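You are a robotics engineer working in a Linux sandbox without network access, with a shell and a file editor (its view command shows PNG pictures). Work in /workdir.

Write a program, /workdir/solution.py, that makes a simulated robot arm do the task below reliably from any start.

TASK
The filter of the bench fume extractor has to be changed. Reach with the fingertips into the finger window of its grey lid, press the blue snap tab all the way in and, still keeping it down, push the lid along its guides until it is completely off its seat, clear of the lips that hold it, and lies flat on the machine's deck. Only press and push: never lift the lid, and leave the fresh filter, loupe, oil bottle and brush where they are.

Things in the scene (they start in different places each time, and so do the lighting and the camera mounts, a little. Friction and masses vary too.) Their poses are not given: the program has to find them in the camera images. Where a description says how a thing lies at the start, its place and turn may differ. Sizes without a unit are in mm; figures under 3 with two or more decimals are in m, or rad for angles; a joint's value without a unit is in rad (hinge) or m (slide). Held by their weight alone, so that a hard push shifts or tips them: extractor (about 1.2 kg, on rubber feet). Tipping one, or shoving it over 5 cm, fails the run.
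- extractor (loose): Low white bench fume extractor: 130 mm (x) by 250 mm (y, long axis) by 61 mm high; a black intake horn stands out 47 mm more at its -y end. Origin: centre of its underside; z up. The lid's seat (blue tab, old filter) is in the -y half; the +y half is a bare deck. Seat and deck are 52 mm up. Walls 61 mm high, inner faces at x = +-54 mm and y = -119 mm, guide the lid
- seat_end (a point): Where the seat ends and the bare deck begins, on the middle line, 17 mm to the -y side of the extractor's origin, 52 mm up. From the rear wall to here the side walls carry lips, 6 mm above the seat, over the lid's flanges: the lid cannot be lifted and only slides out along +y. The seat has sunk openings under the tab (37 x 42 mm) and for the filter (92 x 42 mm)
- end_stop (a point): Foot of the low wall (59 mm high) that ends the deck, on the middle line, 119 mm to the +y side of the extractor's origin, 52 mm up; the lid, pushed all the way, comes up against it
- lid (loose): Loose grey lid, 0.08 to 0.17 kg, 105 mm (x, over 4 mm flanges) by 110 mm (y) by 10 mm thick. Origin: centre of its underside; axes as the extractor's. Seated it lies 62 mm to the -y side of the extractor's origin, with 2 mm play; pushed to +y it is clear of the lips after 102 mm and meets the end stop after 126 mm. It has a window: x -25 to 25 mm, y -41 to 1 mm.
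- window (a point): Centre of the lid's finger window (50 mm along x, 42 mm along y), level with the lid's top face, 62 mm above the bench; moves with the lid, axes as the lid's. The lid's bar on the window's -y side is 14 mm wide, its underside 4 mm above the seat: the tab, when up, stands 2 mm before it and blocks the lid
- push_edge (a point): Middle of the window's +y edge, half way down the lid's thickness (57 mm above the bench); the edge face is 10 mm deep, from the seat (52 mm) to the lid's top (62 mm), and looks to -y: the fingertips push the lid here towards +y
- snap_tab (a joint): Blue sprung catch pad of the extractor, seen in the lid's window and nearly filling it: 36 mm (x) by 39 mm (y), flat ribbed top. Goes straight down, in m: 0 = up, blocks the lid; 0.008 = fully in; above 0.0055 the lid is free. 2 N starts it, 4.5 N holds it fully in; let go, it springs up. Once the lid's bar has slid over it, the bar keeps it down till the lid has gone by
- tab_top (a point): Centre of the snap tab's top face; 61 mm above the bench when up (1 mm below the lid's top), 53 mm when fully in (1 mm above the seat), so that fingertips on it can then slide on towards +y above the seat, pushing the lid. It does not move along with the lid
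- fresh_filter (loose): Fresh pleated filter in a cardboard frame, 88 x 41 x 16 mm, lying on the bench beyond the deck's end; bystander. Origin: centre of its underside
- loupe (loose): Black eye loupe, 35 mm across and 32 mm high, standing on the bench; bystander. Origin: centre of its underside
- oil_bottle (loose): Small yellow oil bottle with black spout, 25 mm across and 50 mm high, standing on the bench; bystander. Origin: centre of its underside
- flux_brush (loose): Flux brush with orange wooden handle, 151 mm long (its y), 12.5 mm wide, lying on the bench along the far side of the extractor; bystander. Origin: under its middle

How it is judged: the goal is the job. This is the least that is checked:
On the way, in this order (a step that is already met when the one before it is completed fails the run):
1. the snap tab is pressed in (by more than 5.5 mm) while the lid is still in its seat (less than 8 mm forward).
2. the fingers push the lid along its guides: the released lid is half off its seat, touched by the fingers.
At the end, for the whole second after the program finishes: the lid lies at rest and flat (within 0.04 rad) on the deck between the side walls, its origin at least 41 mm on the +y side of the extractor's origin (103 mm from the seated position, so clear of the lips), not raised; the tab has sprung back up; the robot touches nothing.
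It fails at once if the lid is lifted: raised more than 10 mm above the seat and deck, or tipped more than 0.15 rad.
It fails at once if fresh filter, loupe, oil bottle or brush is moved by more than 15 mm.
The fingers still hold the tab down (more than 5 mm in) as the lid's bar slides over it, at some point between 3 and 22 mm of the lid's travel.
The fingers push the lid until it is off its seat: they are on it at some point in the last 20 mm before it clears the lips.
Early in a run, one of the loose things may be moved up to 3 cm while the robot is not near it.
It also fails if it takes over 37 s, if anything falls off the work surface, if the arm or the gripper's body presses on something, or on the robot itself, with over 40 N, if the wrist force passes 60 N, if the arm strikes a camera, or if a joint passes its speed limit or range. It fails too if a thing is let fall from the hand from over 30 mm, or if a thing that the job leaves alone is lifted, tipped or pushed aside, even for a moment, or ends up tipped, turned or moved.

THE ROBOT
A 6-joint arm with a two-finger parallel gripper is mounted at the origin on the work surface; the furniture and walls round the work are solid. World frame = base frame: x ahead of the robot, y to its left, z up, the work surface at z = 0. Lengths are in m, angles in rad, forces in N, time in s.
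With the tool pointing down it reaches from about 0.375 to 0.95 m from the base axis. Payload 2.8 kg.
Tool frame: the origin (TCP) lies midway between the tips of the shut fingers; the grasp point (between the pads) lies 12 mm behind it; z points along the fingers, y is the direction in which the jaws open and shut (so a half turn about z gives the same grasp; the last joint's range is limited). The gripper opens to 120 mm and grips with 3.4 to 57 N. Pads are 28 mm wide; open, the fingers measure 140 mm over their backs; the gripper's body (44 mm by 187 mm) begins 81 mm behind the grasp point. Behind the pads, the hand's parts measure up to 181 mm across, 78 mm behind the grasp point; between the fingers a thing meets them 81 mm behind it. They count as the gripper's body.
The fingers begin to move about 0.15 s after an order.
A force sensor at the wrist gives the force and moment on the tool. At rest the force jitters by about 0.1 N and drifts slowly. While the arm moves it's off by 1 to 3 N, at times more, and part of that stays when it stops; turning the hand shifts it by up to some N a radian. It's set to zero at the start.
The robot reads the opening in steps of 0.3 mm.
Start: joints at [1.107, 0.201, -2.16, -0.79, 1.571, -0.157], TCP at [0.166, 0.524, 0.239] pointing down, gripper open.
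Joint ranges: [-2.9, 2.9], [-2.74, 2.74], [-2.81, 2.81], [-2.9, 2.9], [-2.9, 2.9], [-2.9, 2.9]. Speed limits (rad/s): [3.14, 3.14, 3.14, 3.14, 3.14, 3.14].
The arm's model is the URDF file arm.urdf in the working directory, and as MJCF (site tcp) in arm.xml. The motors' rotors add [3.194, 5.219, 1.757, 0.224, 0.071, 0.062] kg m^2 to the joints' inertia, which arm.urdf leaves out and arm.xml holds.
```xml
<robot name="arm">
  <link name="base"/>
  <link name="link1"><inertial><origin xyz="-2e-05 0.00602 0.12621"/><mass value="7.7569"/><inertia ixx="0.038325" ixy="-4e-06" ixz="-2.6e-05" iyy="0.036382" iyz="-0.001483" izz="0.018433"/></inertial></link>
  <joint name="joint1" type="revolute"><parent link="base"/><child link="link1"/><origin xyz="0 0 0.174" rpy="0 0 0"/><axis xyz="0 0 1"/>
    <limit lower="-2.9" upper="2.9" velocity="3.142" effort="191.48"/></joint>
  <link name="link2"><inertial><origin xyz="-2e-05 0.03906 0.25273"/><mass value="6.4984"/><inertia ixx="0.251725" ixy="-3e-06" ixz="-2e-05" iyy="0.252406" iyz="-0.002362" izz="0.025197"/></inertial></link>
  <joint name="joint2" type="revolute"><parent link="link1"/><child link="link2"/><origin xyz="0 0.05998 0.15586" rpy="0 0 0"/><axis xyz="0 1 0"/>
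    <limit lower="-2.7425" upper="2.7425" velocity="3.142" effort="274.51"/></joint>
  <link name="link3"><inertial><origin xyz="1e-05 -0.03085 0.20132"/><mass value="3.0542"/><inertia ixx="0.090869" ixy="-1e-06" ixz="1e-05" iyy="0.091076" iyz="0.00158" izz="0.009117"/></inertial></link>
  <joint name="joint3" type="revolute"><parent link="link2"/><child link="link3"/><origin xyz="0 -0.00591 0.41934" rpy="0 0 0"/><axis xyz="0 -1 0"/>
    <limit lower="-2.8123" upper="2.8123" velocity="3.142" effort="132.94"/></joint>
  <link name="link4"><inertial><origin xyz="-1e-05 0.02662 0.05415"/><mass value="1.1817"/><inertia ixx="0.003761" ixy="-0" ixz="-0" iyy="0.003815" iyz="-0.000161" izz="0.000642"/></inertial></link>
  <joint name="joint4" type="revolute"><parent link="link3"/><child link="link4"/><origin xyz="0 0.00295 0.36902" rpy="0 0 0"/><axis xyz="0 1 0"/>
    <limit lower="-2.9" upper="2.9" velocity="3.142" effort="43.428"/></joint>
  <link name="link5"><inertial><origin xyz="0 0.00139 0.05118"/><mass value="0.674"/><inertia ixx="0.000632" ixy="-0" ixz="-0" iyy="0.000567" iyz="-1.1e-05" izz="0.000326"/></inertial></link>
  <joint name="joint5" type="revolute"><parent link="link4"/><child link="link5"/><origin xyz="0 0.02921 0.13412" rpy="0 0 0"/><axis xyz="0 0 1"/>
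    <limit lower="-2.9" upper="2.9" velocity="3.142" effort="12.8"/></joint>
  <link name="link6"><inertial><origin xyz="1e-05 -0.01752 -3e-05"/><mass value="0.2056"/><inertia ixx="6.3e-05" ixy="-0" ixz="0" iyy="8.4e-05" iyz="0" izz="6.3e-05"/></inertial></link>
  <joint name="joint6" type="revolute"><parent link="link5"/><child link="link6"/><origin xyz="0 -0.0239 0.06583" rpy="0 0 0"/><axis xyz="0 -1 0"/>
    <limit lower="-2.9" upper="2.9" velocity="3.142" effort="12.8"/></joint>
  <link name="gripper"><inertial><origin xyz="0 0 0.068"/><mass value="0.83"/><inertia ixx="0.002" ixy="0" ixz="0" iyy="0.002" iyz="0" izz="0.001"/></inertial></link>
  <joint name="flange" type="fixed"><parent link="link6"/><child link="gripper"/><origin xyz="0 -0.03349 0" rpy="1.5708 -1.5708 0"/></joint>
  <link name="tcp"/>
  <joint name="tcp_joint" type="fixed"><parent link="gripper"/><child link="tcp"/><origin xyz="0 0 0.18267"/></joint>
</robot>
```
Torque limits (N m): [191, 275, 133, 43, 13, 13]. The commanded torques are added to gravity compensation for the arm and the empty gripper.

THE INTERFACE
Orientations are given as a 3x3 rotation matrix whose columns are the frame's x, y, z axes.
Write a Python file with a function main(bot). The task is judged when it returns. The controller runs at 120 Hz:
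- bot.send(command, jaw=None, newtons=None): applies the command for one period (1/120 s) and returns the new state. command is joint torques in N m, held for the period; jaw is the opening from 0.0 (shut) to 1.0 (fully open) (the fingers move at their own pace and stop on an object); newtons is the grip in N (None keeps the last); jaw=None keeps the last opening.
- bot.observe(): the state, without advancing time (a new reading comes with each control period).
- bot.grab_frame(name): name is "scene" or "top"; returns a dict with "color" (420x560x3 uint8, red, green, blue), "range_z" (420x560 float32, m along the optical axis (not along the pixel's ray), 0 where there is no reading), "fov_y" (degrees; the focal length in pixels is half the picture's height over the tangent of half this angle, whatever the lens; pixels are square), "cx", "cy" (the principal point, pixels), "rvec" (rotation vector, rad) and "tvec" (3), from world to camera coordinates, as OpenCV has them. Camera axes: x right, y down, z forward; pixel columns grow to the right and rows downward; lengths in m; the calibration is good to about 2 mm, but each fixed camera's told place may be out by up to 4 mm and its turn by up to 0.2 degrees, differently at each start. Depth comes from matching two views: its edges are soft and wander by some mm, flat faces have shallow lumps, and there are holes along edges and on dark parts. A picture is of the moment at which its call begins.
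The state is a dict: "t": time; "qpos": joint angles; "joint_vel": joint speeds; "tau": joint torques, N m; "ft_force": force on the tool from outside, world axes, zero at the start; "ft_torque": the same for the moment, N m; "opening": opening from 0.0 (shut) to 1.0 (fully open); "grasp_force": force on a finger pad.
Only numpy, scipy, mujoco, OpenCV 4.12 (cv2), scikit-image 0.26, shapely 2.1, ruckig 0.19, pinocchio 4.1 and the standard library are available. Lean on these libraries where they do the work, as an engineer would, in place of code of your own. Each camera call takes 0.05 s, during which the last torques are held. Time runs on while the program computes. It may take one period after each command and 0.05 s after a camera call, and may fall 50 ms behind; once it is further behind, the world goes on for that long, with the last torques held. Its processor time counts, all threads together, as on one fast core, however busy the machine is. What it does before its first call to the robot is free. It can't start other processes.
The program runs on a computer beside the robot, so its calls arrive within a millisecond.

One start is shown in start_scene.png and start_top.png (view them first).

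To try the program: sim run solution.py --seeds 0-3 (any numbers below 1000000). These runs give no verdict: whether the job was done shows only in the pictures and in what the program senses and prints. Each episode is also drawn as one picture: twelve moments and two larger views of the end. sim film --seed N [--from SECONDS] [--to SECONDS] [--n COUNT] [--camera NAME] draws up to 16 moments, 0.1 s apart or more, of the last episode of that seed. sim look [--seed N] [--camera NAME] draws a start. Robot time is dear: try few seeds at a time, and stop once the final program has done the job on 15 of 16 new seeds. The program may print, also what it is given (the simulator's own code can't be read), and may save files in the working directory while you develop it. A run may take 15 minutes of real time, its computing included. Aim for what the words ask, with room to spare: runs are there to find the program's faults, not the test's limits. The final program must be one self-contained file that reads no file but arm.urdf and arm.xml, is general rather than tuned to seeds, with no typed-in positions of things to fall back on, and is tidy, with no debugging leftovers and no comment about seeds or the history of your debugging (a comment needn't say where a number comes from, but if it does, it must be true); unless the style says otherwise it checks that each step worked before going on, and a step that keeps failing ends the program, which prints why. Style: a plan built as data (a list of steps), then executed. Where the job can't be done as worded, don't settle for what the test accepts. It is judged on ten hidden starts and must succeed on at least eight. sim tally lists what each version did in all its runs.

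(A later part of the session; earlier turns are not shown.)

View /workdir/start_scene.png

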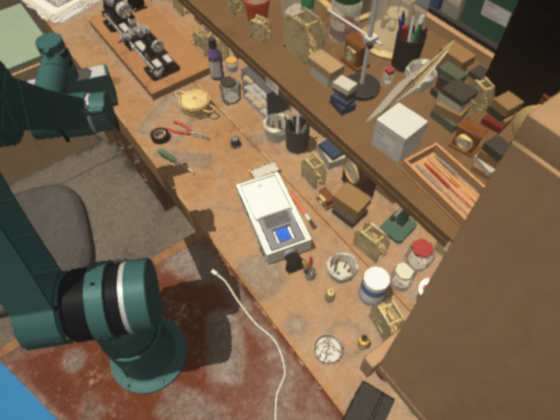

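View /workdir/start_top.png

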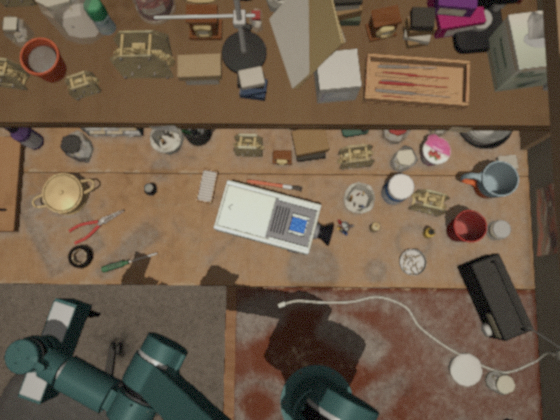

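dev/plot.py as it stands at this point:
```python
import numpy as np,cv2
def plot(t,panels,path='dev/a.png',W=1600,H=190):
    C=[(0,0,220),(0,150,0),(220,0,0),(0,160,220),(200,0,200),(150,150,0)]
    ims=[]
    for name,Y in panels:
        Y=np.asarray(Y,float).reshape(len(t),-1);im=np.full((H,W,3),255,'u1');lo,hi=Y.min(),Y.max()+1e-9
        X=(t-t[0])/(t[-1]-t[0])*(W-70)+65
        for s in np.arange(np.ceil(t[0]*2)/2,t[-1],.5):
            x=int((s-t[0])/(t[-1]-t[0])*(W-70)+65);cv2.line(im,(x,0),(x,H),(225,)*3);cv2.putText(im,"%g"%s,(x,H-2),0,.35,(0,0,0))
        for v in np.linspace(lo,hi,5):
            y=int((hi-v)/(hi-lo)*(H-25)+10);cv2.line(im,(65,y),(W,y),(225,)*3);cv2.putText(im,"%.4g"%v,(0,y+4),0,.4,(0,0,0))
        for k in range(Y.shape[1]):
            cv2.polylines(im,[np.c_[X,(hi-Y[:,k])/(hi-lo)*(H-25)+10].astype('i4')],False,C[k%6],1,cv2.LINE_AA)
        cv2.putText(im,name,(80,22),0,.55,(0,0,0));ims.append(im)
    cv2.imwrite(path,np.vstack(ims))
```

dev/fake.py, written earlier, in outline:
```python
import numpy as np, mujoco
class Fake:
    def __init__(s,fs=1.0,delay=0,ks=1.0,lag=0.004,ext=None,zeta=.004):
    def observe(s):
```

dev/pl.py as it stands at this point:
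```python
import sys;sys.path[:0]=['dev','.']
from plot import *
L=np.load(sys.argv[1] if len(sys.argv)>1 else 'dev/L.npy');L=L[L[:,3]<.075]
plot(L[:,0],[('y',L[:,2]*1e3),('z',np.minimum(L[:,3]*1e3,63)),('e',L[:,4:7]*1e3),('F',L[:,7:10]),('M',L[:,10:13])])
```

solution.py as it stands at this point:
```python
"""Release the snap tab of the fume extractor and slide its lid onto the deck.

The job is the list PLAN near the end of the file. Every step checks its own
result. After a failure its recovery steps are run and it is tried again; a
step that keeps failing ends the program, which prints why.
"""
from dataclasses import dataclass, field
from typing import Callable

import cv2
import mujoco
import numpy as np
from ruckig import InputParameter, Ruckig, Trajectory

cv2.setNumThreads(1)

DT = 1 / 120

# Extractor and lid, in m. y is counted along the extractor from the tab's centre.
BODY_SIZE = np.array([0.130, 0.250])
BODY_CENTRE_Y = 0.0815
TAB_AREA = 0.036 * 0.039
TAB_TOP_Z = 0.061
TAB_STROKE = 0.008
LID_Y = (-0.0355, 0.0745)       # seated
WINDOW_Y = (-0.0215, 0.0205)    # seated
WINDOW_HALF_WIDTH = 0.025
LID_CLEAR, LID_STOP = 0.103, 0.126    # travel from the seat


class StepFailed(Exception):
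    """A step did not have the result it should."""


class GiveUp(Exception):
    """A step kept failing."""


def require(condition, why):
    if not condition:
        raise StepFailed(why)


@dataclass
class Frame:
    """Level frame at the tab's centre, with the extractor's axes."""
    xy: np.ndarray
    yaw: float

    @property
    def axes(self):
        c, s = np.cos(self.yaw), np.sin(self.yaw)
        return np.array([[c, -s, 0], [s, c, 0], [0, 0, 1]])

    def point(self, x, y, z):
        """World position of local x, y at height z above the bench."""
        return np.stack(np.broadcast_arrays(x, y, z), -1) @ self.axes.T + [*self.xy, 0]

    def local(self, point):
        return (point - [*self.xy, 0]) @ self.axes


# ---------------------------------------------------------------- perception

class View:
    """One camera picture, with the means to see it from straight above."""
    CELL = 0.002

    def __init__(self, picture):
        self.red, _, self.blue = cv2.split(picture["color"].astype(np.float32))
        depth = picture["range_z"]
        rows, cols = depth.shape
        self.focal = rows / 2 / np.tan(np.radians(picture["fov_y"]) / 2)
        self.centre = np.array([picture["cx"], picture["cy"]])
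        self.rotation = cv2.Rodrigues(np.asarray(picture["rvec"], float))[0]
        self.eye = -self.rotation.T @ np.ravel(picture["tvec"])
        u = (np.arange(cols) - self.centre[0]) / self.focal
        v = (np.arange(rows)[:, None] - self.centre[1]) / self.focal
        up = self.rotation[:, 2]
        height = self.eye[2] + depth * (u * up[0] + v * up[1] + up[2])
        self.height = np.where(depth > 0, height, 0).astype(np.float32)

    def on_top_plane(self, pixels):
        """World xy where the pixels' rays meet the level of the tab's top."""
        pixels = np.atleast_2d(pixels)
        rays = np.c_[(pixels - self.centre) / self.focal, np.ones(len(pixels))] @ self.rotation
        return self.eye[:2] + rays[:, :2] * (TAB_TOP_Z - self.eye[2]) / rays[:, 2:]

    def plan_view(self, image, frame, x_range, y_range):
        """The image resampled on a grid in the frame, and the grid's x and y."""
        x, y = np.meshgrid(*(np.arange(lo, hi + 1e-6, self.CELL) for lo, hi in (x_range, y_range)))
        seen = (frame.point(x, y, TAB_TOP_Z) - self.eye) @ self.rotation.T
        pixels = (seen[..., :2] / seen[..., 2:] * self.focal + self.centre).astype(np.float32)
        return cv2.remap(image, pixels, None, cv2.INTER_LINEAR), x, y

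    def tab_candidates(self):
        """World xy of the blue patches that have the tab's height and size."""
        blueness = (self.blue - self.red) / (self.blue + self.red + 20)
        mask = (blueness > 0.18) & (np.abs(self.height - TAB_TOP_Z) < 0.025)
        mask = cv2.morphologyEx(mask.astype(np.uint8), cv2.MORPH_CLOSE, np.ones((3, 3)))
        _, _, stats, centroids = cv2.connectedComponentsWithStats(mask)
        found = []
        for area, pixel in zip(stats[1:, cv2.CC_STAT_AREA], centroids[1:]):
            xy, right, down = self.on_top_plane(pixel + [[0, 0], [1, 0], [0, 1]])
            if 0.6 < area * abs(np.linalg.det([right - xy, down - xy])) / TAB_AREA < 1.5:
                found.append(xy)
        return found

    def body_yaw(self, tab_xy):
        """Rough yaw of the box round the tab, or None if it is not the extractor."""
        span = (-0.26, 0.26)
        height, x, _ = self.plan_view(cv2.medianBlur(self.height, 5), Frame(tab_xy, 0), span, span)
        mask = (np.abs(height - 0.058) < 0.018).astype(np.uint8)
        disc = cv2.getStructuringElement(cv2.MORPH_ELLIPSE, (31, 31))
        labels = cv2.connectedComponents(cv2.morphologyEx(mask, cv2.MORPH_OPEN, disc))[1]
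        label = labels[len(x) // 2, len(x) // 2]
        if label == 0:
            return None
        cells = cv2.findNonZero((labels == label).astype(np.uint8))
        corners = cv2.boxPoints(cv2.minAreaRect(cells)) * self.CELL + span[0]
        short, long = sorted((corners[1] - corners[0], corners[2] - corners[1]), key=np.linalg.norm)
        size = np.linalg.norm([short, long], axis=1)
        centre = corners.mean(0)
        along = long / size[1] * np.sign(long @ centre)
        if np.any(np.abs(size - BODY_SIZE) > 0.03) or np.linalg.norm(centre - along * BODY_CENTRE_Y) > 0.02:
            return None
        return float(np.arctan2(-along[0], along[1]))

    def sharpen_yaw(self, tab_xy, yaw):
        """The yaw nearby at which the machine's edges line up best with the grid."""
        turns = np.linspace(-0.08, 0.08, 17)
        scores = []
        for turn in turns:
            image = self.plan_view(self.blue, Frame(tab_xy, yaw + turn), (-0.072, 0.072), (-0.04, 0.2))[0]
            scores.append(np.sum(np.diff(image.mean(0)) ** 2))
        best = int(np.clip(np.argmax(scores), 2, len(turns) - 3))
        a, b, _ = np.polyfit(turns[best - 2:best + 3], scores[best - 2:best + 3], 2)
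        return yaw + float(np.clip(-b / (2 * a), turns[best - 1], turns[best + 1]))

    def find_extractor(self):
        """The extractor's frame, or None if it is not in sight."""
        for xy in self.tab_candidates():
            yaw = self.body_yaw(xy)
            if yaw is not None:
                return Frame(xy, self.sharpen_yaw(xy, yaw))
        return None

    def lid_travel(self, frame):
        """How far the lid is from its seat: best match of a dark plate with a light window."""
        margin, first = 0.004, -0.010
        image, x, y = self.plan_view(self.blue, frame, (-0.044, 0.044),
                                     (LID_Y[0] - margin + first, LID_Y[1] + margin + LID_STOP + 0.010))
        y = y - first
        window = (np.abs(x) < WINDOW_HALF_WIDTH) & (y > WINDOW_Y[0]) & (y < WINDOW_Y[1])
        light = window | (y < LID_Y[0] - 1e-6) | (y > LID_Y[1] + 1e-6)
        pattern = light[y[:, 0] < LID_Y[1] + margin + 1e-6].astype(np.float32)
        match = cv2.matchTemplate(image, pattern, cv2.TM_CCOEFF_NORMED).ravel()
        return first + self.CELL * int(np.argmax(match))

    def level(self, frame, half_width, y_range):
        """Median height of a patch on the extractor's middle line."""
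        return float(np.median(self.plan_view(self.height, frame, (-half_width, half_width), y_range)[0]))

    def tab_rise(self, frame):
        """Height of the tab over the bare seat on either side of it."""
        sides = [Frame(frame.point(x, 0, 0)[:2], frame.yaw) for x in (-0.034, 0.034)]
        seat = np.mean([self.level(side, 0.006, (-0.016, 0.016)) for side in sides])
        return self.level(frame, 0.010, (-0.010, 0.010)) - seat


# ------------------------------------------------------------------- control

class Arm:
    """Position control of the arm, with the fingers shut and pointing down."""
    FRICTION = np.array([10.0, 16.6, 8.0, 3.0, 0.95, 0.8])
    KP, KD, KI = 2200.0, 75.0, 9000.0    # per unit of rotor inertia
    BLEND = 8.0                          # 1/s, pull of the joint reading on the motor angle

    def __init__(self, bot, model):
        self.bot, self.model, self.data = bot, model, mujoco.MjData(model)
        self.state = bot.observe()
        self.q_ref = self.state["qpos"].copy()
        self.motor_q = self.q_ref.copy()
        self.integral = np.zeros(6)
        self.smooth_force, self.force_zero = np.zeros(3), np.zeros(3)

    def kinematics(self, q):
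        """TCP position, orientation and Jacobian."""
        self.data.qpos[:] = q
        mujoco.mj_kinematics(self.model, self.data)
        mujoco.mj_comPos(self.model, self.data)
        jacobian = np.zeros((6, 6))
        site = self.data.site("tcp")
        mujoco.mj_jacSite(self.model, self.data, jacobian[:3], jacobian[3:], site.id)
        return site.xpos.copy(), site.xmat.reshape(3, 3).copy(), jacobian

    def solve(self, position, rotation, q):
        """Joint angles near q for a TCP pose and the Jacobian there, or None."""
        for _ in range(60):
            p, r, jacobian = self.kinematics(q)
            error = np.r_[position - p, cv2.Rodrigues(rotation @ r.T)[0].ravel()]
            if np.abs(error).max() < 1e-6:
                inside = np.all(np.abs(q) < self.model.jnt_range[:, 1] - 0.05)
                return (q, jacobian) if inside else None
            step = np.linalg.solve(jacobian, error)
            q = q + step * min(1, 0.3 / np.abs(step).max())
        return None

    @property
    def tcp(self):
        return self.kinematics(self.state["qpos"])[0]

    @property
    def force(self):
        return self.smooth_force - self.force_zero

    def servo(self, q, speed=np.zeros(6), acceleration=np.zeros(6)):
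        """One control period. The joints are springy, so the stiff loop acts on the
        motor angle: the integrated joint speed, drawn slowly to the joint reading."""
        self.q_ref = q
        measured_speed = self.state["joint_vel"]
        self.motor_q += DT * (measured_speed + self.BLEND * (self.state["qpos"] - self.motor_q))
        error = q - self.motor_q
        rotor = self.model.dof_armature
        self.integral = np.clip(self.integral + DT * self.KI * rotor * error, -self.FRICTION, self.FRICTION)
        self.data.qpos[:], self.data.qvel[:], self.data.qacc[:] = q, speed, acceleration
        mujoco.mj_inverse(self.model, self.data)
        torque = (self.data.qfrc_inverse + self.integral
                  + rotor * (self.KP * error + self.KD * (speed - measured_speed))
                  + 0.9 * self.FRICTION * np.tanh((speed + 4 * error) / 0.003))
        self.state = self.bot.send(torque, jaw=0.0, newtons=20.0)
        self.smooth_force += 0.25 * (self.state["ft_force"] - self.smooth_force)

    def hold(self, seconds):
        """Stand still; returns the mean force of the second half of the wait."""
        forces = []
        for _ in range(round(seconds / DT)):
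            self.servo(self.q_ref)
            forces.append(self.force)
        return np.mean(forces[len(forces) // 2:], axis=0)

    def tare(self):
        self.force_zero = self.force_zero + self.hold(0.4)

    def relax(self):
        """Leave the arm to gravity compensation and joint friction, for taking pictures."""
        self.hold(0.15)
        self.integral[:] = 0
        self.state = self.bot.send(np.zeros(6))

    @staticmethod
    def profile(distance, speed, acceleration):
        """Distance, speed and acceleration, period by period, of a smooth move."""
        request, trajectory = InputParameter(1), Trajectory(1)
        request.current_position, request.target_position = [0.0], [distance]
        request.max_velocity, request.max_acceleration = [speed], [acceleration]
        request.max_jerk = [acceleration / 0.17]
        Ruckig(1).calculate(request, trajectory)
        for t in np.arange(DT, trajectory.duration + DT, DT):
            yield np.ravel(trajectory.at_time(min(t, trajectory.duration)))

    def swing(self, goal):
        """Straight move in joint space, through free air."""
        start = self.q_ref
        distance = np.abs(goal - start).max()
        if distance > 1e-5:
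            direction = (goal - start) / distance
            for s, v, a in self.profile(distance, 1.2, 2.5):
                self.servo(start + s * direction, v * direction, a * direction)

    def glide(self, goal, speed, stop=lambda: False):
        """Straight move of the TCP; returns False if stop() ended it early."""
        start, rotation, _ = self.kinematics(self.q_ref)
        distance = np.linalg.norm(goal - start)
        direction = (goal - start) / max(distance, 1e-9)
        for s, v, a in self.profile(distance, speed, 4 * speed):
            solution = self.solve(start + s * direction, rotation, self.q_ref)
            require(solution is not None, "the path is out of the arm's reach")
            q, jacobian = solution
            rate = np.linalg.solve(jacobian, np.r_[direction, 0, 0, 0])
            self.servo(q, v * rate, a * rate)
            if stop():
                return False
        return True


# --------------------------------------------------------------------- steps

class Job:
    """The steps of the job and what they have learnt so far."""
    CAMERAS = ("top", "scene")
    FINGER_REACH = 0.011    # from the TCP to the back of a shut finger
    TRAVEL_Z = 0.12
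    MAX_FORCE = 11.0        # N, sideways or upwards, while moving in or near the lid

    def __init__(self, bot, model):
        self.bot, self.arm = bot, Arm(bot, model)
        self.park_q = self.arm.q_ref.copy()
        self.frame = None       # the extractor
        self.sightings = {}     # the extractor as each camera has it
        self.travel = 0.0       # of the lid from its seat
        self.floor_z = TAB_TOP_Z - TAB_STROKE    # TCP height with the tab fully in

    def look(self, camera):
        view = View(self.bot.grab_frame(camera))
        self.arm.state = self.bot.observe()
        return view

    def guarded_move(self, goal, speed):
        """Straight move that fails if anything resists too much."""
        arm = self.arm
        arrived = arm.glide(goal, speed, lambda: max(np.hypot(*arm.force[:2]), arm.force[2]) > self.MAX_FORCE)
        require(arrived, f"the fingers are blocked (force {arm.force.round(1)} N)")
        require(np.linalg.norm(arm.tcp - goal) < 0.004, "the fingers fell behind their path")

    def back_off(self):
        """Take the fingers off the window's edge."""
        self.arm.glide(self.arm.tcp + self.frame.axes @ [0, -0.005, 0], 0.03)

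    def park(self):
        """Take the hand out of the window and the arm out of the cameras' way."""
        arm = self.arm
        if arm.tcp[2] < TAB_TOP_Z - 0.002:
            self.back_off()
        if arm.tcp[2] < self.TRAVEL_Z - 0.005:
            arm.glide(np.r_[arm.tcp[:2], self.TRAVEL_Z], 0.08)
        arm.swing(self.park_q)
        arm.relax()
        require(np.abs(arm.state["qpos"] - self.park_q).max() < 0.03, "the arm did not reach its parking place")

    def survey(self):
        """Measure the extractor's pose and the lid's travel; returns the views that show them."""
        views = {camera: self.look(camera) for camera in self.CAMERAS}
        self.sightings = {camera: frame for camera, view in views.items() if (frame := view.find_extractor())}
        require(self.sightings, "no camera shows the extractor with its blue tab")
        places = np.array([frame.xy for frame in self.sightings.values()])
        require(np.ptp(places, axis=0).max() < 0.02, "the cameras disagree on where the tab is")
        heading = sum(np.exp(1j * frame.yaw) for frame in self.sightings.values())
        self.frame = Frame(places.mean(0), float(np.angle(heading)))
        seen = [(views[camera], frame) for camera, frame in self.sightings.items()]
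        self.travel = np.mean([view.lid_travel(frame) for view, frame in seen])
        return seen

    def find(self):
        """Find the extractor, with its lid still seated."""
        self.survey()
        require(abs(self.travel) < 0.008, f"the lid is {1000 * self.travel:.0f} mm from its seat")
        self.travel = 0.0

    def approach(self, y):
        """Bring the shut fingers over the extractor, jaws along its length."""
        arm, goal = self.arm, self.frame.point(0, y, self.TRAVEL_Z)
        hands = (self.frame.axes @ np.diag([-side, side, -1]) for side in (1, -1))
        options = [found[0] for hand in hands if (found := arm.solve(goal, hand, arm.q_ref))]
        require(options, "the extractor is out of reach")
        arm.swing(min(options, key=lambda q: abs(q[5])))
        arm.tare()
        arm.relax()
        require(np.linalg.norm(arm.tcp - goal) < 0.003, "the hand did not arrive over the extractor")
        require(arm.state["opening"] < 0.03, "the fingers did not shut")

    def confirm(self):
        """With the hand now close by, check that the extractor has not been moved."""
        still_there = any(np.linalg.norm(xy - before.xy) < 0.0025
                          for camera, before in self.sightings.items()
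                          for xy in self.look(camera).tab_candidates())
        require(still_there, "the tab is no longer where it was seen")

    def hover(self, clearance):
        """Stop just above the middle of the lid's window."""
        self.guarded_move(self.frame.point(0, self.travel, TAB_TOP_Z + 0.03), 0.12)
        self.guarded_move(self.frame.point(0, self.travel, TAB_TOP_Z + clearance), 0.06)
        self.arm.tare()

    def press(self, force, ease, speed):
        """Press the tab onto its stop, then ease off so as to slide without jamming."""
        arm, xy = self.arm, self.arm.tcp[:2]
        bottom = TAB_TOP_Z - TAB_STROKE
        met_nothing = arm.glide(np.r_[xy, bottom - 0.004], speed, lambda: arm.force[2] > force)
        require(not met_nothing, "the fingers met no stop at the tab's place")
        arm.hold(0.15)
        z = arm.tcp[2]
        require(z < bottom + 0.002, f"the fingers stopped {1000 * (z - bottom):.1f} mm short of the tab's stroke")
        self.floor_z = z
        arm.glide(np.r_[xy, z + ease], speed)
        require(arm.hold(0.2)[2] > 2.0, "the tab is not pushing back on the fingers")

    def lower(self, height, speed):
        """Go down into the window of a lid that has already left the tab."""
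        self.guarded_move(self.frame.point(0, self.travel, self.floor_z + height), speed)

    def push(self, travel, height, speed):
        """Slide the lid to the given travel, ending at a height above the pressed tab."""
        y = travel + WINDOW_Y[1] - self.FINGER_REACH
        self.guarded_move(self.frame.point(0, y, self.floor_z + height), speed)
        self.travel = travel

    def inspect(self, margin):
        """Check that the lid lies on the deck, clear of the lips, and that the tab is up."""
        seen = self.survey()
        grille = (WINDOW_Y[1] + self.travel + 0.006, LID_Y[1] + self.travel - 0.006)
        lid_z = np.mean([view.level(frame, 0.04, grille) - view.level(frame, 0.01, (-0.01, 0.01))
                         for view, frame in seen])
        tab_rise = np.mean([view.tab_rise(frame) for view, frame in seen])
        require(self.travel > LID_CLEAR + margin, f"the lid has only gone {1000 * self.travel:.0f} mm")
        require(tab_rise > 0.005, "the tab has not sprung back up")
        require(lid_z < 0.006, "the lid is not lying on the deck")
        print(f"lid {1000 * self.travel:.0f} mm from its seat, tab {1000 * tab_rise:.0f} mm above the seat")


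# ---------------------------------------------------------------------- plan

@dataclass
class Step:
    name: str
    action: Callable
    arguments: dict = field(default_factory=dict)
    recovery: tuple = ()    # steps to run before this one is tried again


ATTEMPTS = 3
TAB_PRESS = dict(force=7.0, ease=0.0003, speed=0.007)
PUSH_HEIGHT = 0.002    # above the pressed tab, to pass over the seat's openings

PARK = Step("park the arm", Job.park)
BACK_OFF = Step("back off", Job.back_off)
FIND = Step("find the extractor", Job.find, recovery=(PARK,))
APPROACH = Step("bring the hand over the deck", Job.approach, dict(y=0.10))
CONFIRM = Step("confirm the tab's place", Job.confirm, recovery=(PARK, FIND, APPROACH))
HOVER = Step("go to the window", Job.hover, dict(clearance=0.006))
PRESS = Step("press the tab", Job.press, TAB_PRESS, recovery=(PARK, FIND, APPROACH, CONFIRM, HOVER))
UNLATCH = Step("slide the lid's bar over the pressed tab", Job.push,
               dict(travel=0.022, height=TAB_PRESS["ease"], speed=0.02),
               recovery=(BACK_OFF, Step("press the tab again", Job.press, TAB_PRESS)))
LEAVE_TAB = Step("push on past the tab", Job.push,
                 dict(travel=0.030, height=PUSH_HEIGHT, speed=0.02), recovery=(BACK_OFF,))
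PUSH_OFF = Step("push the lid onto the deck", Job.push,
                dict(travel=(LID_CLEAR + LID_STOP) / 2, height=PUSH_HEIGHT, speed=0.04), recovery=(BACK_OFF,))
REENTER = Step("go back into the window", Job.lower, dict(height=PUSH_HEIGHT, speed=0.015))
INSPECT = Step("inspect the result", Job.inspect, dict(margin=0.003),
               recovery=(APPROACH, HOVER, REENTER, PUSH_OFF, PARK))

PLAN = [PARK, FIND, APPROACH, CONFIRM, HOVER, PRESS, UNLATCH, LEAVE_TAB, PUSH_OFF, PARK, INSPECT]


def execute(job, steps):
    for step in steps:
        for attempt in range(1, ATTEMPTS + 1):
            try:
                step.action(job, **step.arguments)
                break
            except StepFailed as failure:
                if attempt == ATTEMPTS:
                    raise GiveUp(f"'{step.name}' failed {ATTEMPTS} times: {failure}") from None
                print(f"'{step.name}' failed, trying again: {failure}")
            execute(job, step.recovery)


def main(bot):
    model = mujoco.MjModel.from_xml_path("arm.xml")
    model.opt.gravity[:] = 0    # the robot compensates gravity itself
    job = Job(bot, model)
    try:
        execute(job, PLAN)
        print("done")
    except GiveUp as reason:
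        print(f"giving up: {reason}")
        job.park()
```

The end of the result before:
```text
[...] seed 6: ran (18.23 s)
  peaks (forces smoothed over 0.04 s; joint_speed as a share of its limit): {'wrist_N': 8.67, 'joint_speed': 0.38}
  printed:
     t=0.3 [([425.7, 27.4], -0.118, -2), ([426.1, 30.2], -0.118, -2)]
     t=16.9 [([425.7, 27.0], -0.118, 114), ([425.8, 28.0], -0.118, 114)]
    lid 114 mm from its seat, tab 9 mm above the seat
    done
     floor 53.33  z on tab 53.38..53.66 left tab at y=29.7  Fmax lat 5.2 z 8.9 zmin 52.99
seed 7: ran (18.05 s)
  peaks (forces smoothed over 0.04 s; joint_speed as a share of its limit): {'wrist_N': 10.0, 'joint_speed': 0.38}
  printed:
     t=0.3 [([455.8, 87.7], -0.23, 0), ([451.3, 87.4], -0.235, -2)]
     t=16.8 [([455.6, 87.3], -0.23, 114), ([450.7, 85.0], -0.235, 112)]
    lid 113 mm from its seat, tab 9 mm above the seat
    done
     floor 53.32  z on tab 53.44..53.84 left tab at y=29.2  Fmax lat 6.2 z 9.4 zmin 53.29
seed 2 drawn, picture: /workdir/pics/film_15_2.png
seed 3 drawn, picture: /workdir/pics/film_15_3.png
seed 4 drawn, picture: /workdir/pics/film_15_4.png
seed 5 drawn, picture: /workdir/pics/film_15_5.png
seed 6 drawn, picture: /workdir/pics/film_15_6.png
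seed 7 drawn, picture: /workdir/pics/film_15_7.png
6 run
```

```bash
cd /workdir; ls dev/L_*; python - <<'E'
import sys;sys.path[:0]=['dev','.']
from plot import *
import glob
L=np.load(glob.glob('dev/L_-33*')[0]);L=L[(L[:,3]<.057)&(L[:,0]<11)]
plot(L[:,0],[('y',L[:,2]*1e3),('z',np.minimum(L[:,3]*1e3,55)),('e',L[:,4:7]*1e3),('F',L[:,7:10]),('M',L[:,10:13])])
E
```

View /workdir/dev/a.png

```text
dev/L_-118.npy
dev/L_-186.npy
dev/L_-232.npy
dev/L_-332.npy
dev/L_-340.npy
dev/L_36.npy
```

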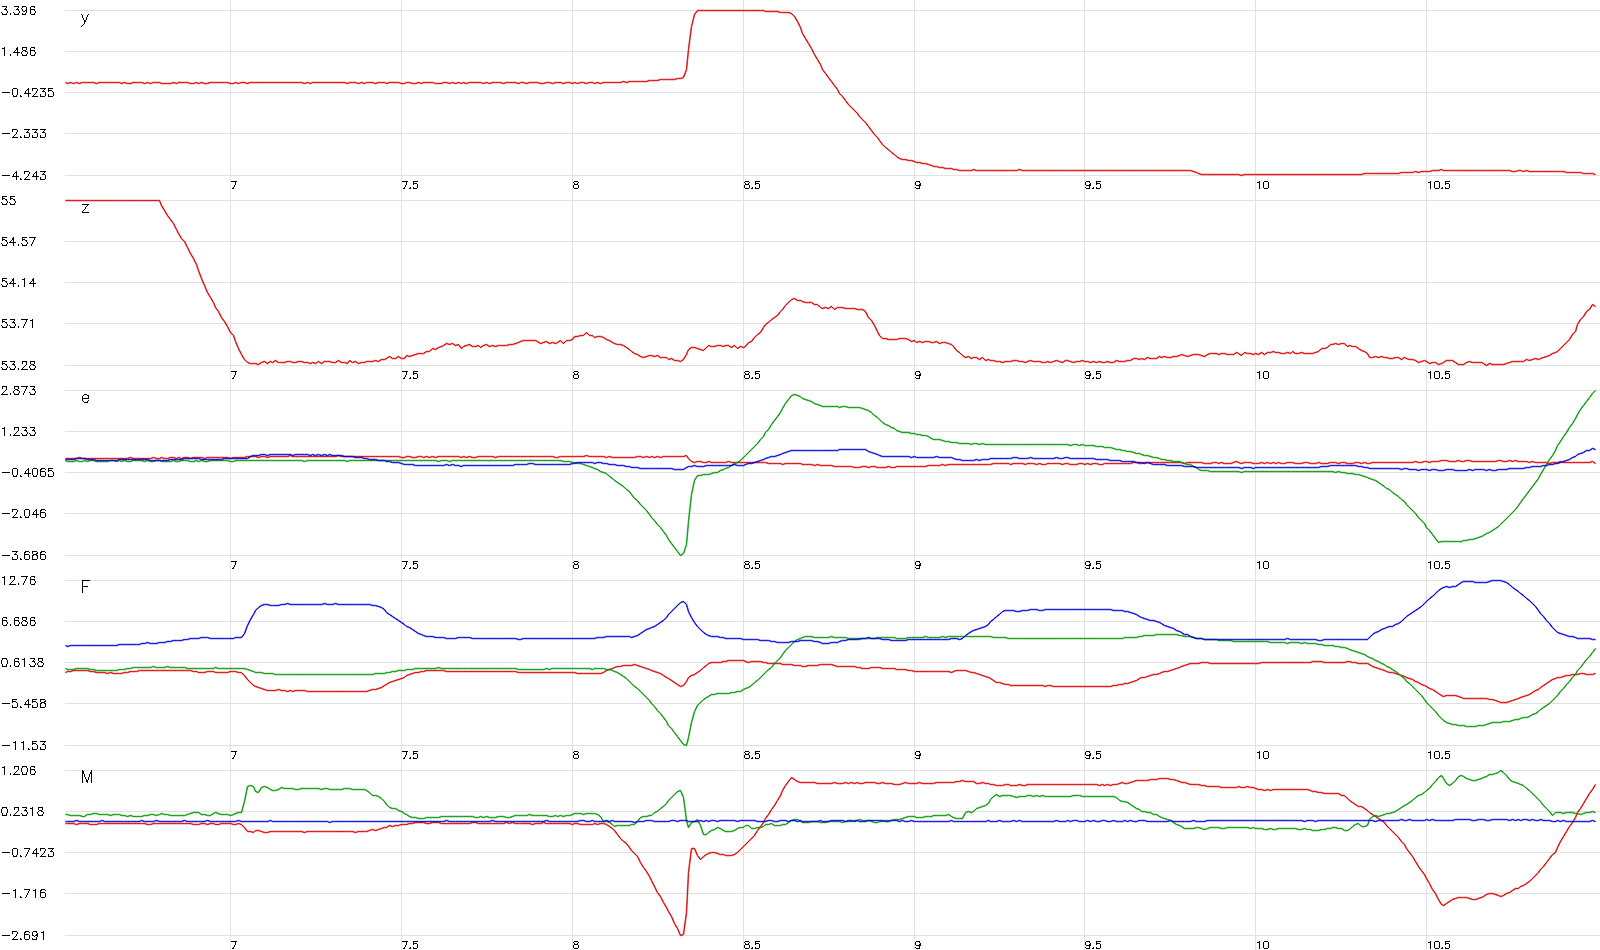

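```bash
cd /workdir; python - <<'E'
s=open('solution.py').read()
old=s[s.index('    def glide('):s.index('# --------------------------------------------------------------------- steps')]
new='''    def glide(self, goal, speed, stop=lambda: False, give=0.0):
        """Straight move of the TCP; returns False if stop() ended it early.
        Under more than GIVE_FORCE from below, the path yields upwards by at most `give`."""
        start, rotation, _ = self.kinematics(self.q_ref)
        distance = np.linalg.norm(goal - start)
        direction = (goal - start) / max(distance, 1e-9)
        rise = 0.0
        for s, v, a in self.profile(distance, speed, 4 * speed):
            previous = rise
            rise = np.clip(rise + DT * self.GIVE_RATE * max(self.force[2] - self.GIVE_FORCE, -0.2), 0, give)
            solution = self.solve(start + s * direction + [0, 0, rise], rotation, self.q_ref)
            require(solution is not None, "the path is out of the arm's reach")
            q, jacobian = solution
            along, up = np.linalg.solve(jacobian, np.c_[np.r_[direction, 0, 0, 0], np.eye(6)[2]]).T
            self.servo(q, v * along + (rise - previous) / DT * up, a * along)
            if stop():
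                return False
        return True


'''
s=s.replace(old,new)
s=s.replace('''on the motor angle

''','''on the motor angle
    GIVE_FORCE, GIVE_RATE = 5.5, 0.004   # N, and m/s per N above it

''')
s=s.replace('''    def guarded_move(self, goal, speed):''','''    def guarded_move(self, goal, speed, give=0.0):''')
s=s.replace('''        arrived = arm.glide(goal, speed, lambda: max(np.hypot(*arm.force[:2]), arm.force[2]) > self.MAX_FORCE)
''','''        arrived = arm.glide(goal, speed, lambda: max(np.hypot(*arm.force[:2]), arm.force[2]) > self.MAX_FORCE, give)
''')
s=s.replace('''    def push(self, travel, height, speed):''','''    def push(self, travel, height, speed, give=0.0):''').replace('''self.floor_z + height), speed)
        self.travel = travel''','''self.floor_z + height), speed, give)
        self.travel = travel''')
s=s.replace('''        """Press the tab onto its stop, then ease off so as to slide without jamming."""''','''        """Press the tab onto its stop, then take the load off the stop: dragging the
        rubber tips along a hard stop bends the wrist down onto it and locks them."""''')
s=s.replace('ease=0.0003','ease=0.0006').replace('''height=TAB_PRESS["ease"], speed=0.02)''','''height=TAB_PRESS["ease"], speed=0.015, give=0.0007)''')
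open('solution.py','w').write(s)
E
cat > dev/t3.py <<'E'
import sys;sys.path[:0]=['dev','.']
from fake import *;import solution as S,itertools,multiprocessing as mp
def run(c):
    (ease,give,speed),yaw,mu,fs,xy=c
    F=S.Frame(np.array(xy),yaw);st={'a':None}
    def ext(p,v):
        R=b.d.site_xmat[0].reshape(3,3);z=p[2]-.01*abs(R[2,1])-.012*abs(R[2,0])
        d=.061-z
        if d<0 or F.local(p)[1]>.03: st['a']=None;return np.zeros(3)
        f=min(d*2e4,2+d*312)+max(0,d-.008)*1e5
        if st['a'] is None: st['a']=p[:2].copy()
        t=(st['a']-p[:2])*5e4;n=np.linalg.norm(t)
        if n>mu*f: t*=mu*f/n;st['a']=p[:2]+t/5e4
        return np.r_[t,f]
    b=Fake(fs=fs,ext=ext,lag=.002,zeta=.005);m=mujoco.MjModel.from_xml_path('arm.xml');m.opt.gravity[:]=0
    j=S.Job(b,m);j.frame=F;a=j.arm;j.approach(.1);j.hover(.006);j.press(7,ease,.007);L=[];sv=a.servo
    def servo(*x):
        sv(*x);L.append(np.r_[F.local(a.tcp)*1e3,a.force])
    a.servo=servo
    try: j.push(.022,ease,speed,give);r='ok  '
    except S.StepFailed: r='FAIL'
    L=np.array(L);L=L[L[:,1]<29]
    return "%s z%.1f-%.1f F%4.1f"%(r,L[:,2].min(),L[:,2].max(),np.hypot(L[:,3],L[:,4]).max())
if __name__=='__main__':
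  cases=list(itertools.product((-.45,.4),(1,1.4),(.8,1.25),[(.47,.03)]))
  print(cases)
  for cfg in [(.0003,0,.02),(.0003,.001,.015),(.0006,0,.015),(.0006,.0007,.015),(.0008,.0005,.015)]:
    print(cfg,' | '.join(mp.Pool(4).map(run,[(cfg,*c) for c in cases])))
E
python dev/t3.py
```

```text
[(-0.45, 1, 0.8, (0.47, 0.03)), (-0.45, 1, 1.25, (0.47, 0.03)), (-0.45, 1.4, 0.8, (0.47, 0.03)), (-0.45, 1.4, 1.25, (0.47, 0.03)), (0.4, 1, 0.8, (0.47, 0.03)), (0.4, 1, 1.25, (0.47, 0.03)), (0.4, 1.4, 0.8, (0.47, 0.03)), (0.4, 1.4, 1.25, (0.47, 0.03))]
(0.0003, 0, 0.02) FAIL z53.0-53.3 F 9.6 | ok   z53.0-53.7 F 8.7 | FAIL z53.0-53.3 F11.4 | FAIL z53.0-53.4 F11.2 | ok   z53.2-53.6 F 4.6 | ok   z53.1-53.6 F 4.6 | ok   z53.2-53.7 F 6.4 | ok   z53.1-53.6 F 6.4
(0.0003, 0.001, 0.015) ok   z53.0-53.6 F 6.4 | ok   z53.0-53.5 F 6.7 | ok   z53.0-53.5 F 8.3 | ok   z53.0-53.5 F 7.2 | ok   z53.2-53.6 F 4.6 | ok   z53.1-53.6 F 4.6 | ok   z53.2-53.7 F 6.4 | ok   z53.1-53.6 F 6.4
(0.0006, 0, 0.015) ok   z53.0-53.8 F 6.5 | ok   z53.2-54.0 F 4.6 | FAIL z53.0-53.6 F11.1 | ok   z53.1-54.0 F 6.4 | ok   z53.5-53.8 F 4.5 | ok   z53.4-53.9 F 4.5 | ok   z53.5-54.0 F 6.2 | ok   z53.4-53.9 F 6.3
(0.0006, 0.0007, 0.015) ok   z53.0-53.8 F 6.1 | ok   z53.2-54.0 F 4.6 | ok   z53.0-53.8 F 8.1 | ok   z53.1-54.0 F 6.4 | ok   z53.5-53.8 F 4.5 | ok   z53.4-53.9 F 4.5 | ok   z53.5-54.0 F 6.2 | ok   z53.4-53.9 F 6.3
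(0.0008, 0.0005, 0.015) ok   z53.1-54.0 F 4.7 | ok   z53.4-54.2 F 4.6 | ok   z53.1-54.0 F 6.4 | ok   z53.3-54.2 F 6.3 | ok   z53.7-54.0 F 4.4 | ok   z53.6-54.1 F 4.5 | ok   z53.7-54.2 F 6.1 | ok   z53.6-54.1 F 6.2
```

```bash
cd /workdir; sed -i 's/ease=0.0006/ease=0.0007/; s/lid_z < 0.006/lid_z < 0.008/' solution.py; cat solution.py dev/tail.py > dev/logged.py; sim run dev/logged.py --seeds 2,4,5; python dev/pl.py dev/L_-332.npy
```

View /workdir/dev/a.png

```text
seed 2: ran (18.74 s)
  peaks (forces smoothed over 0.04 s; joint_speed as a share of its limit): {'wrist_N': 9.76, 'joint_speed': 0.38}
  printed:
     t=0.3 [([459.2, 51.2], -0.333, -2), ([454.4, 54.7], -0.331, -2)]
     t=17.4 [([459.0, 50.2], -0.332, 114), ([453.2, 51.8], -0.331, 112)]
    lid 113 mm from its seat, tab 9 mm above the seat
    done
     floor 53.30  z on tab 53.75..54.14 left tab at y=26.5  Fmax lat 5.3 z 9.3 zmin 53.29
seed 4: ran (18.5 s)
  peaks (forces smoothed over 0.04 s; joint_speed as a share of its limit): {'wrist_N': 9.91, 'joint_speed': 0.38}
  printed:
     t=0.3 [([461.9, 143.2], -0.343, -2), ([462.5, 142.7], -0.337, -2)]
     t=17.2 [([461.8, 142.6], -0.343, 112), ([461.5, 140.4], -0.337, 110)]
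    lid 111 mm from its seat, tab 9 mm above the seat
    done
     floor 53.31  z on tab 53.94..54.38 left tab at y=30.3  Fmax lat 4.9 z 9.4 zmin 53.29
seed 5: ran (18.52 s)
  peaks (forces smoothed over 0.04 s; joint_speed as a share of its limit): {'wrist_N': 10.97, 'joint_speed': 0.38}
  printed:
     t=0.3 [([470.6, 119.8], -0.189, -2), ([471.9, 119.7], -0.183, -2)]
     t=17.2 [([470.4, 119.3], -0.189, 114), ([471.2, 117.1], -0.183, 112)]
    lid 113 mm from its seat, tab 9 mm above the seat
    done
     floor 53.32  z on tab 53.87..54.38 left tab at y=30.7  Fmax lat 5.3 z 10.1 zmin 53.27
seed 2 drawn, picture: /workdir/pics/film_18_2.png
seed 4 drawn, picture: /workdir/pics/film_18_4.png
seed 5 drawn, picture: /workdir/pics/film_18_5.png
3 run
```

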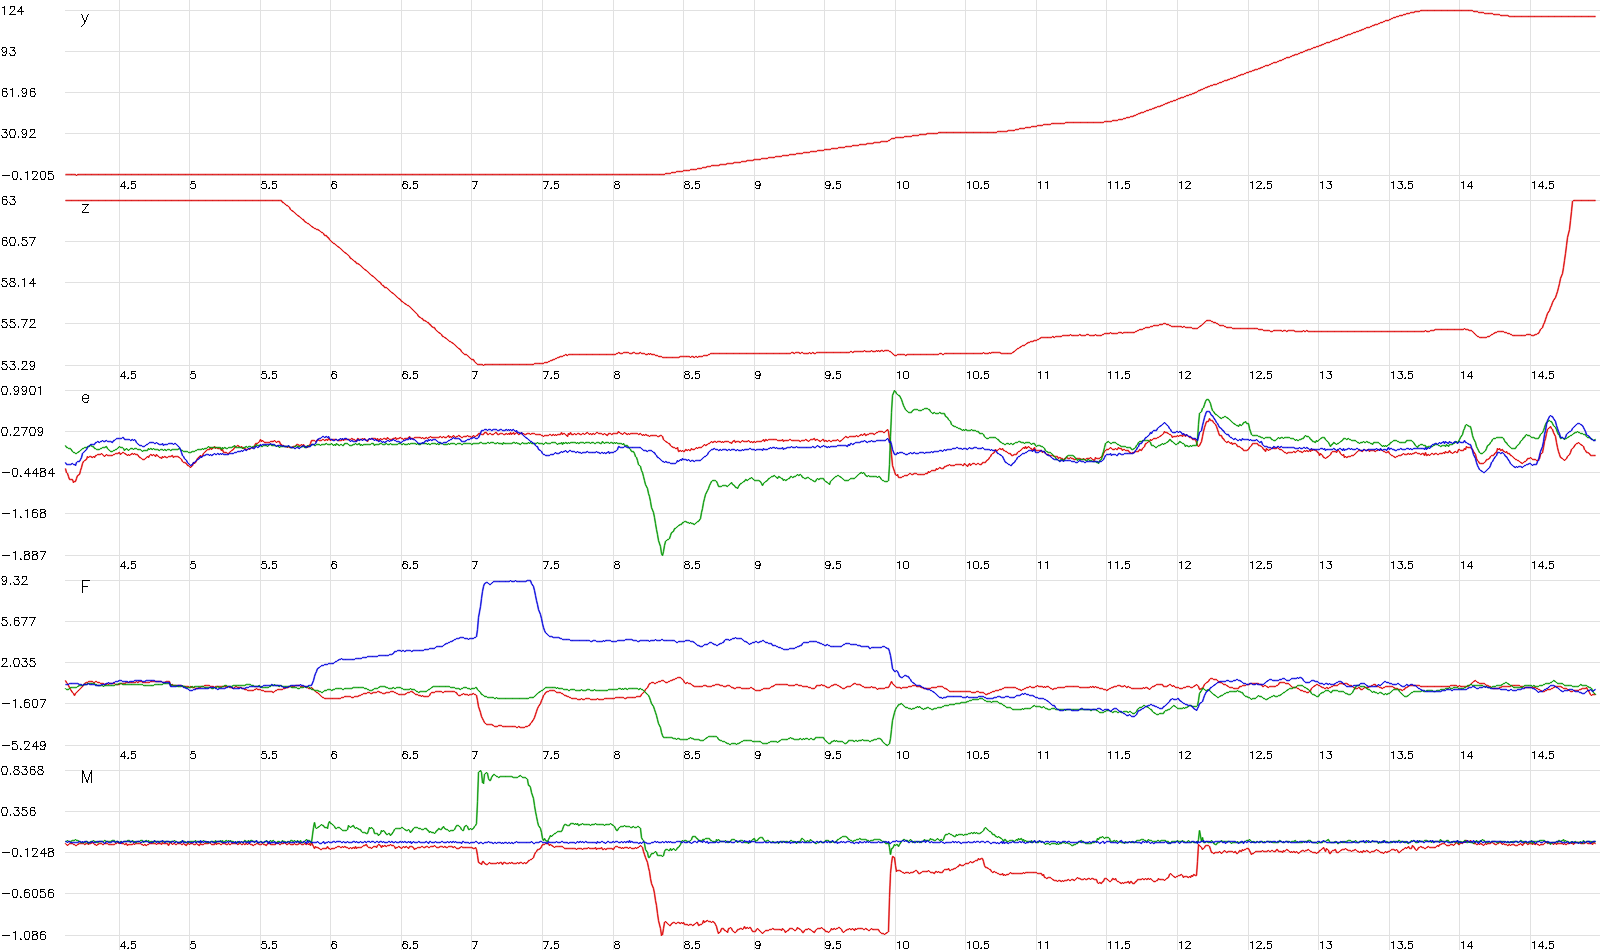

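```bash
cd /workdir; python - <<'E'
s=open('solution.py').read()
s=s.replace('dict(travel=0.022, height=TAB_PRESS','dict(travel=0.027, height=TAB_PRESS')
old=s[s.index('LEAVE_TAB = '):s.index('PUSH_OFF = ')]
s=s.replace(old,'''RISE = Step("rise a little, away from the lid's edge", Job.rise, dict(height=PUSH_HEIGHT, speed=0.015))
''').replace('LEAVE_TAB','RISE')
s=s.replace('''    def lower(self''','''    def rise(self, height, speed):
        """Go to a height above the pressed tab, backing away so as not to drag the lid up."""
        y = self.frame.local(self.arm.tcp)[1] - 0.004
        self.guarded_move(self.frame.point(0, y, self.floor_z + height), speed)

    def lower(self''')
open('solution.py','w').write(s)
E
cat > dev/inject.py <<'E'

_find=Job.find;_push=Job.push;_n=[0,0]
def find(s):
    _find(s);_n[0]+=1
    if _n[0]==1:
        s.frame=Frame(s.frame.xy+[.012,.015],s.frame.yaw)
        s.sightings={k:Frame(f.xy+[.012,.015],f.yaw) for k,f in s.sightings.items()}
def push(s,travel,**k):
    _n[1]+=1;_push(s,.095 if _n[1]==1 else travel,**k)
FIND.action=find;PUSH_OFF.action=push
E
cat solution.py dev/inject.py dev/tail.py > dev/faults.py; rm dev/L_*; sim run dev/faults.py --seeds 8; python dev/pl.py dev/L_*
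```

View /workdir/dev/a.png

```text
seed 8: ran (32.13 s)
  peaks (forces smoothed over 0.04 s; joint_speed as a share of its limit): {'wrist_N': 9.42, 'joint_speed': 0.38}
  printed:
     t=0.3 [([426.0, 60.4], 0.19, -2), ([430.2, 61.0], 0.189, -2)]
    'confirm the tab's place' failed, trying again: the tab is no longer where it was seen
     t=4.0 [([426.0, 60.4], 0.19, -2), ([430.2, 61.0], 0.189, -2)]
     t=21.0 [([426.1, 60.3], 0.19, 98), ([430.4, 59.1], 0.19, 90)]
    'inspect the result' failed, trying again: the lid has only gone 94 mm
     t=30.8 [([426.0, 60.3], 0.19, 112), ([430.4, 59.1], 0.191, 110)]
    lid 111 mm from its seat, tab 9 mm above the seat
    done
     floor 53.31  z on tab 53.87..54.14 left tab at y=31.0  Fmax lat 4.4 z 9.0 zmin 53.29
seed 8 drawn, picture: /workdir/pics/film_19_8.png
1 run
```

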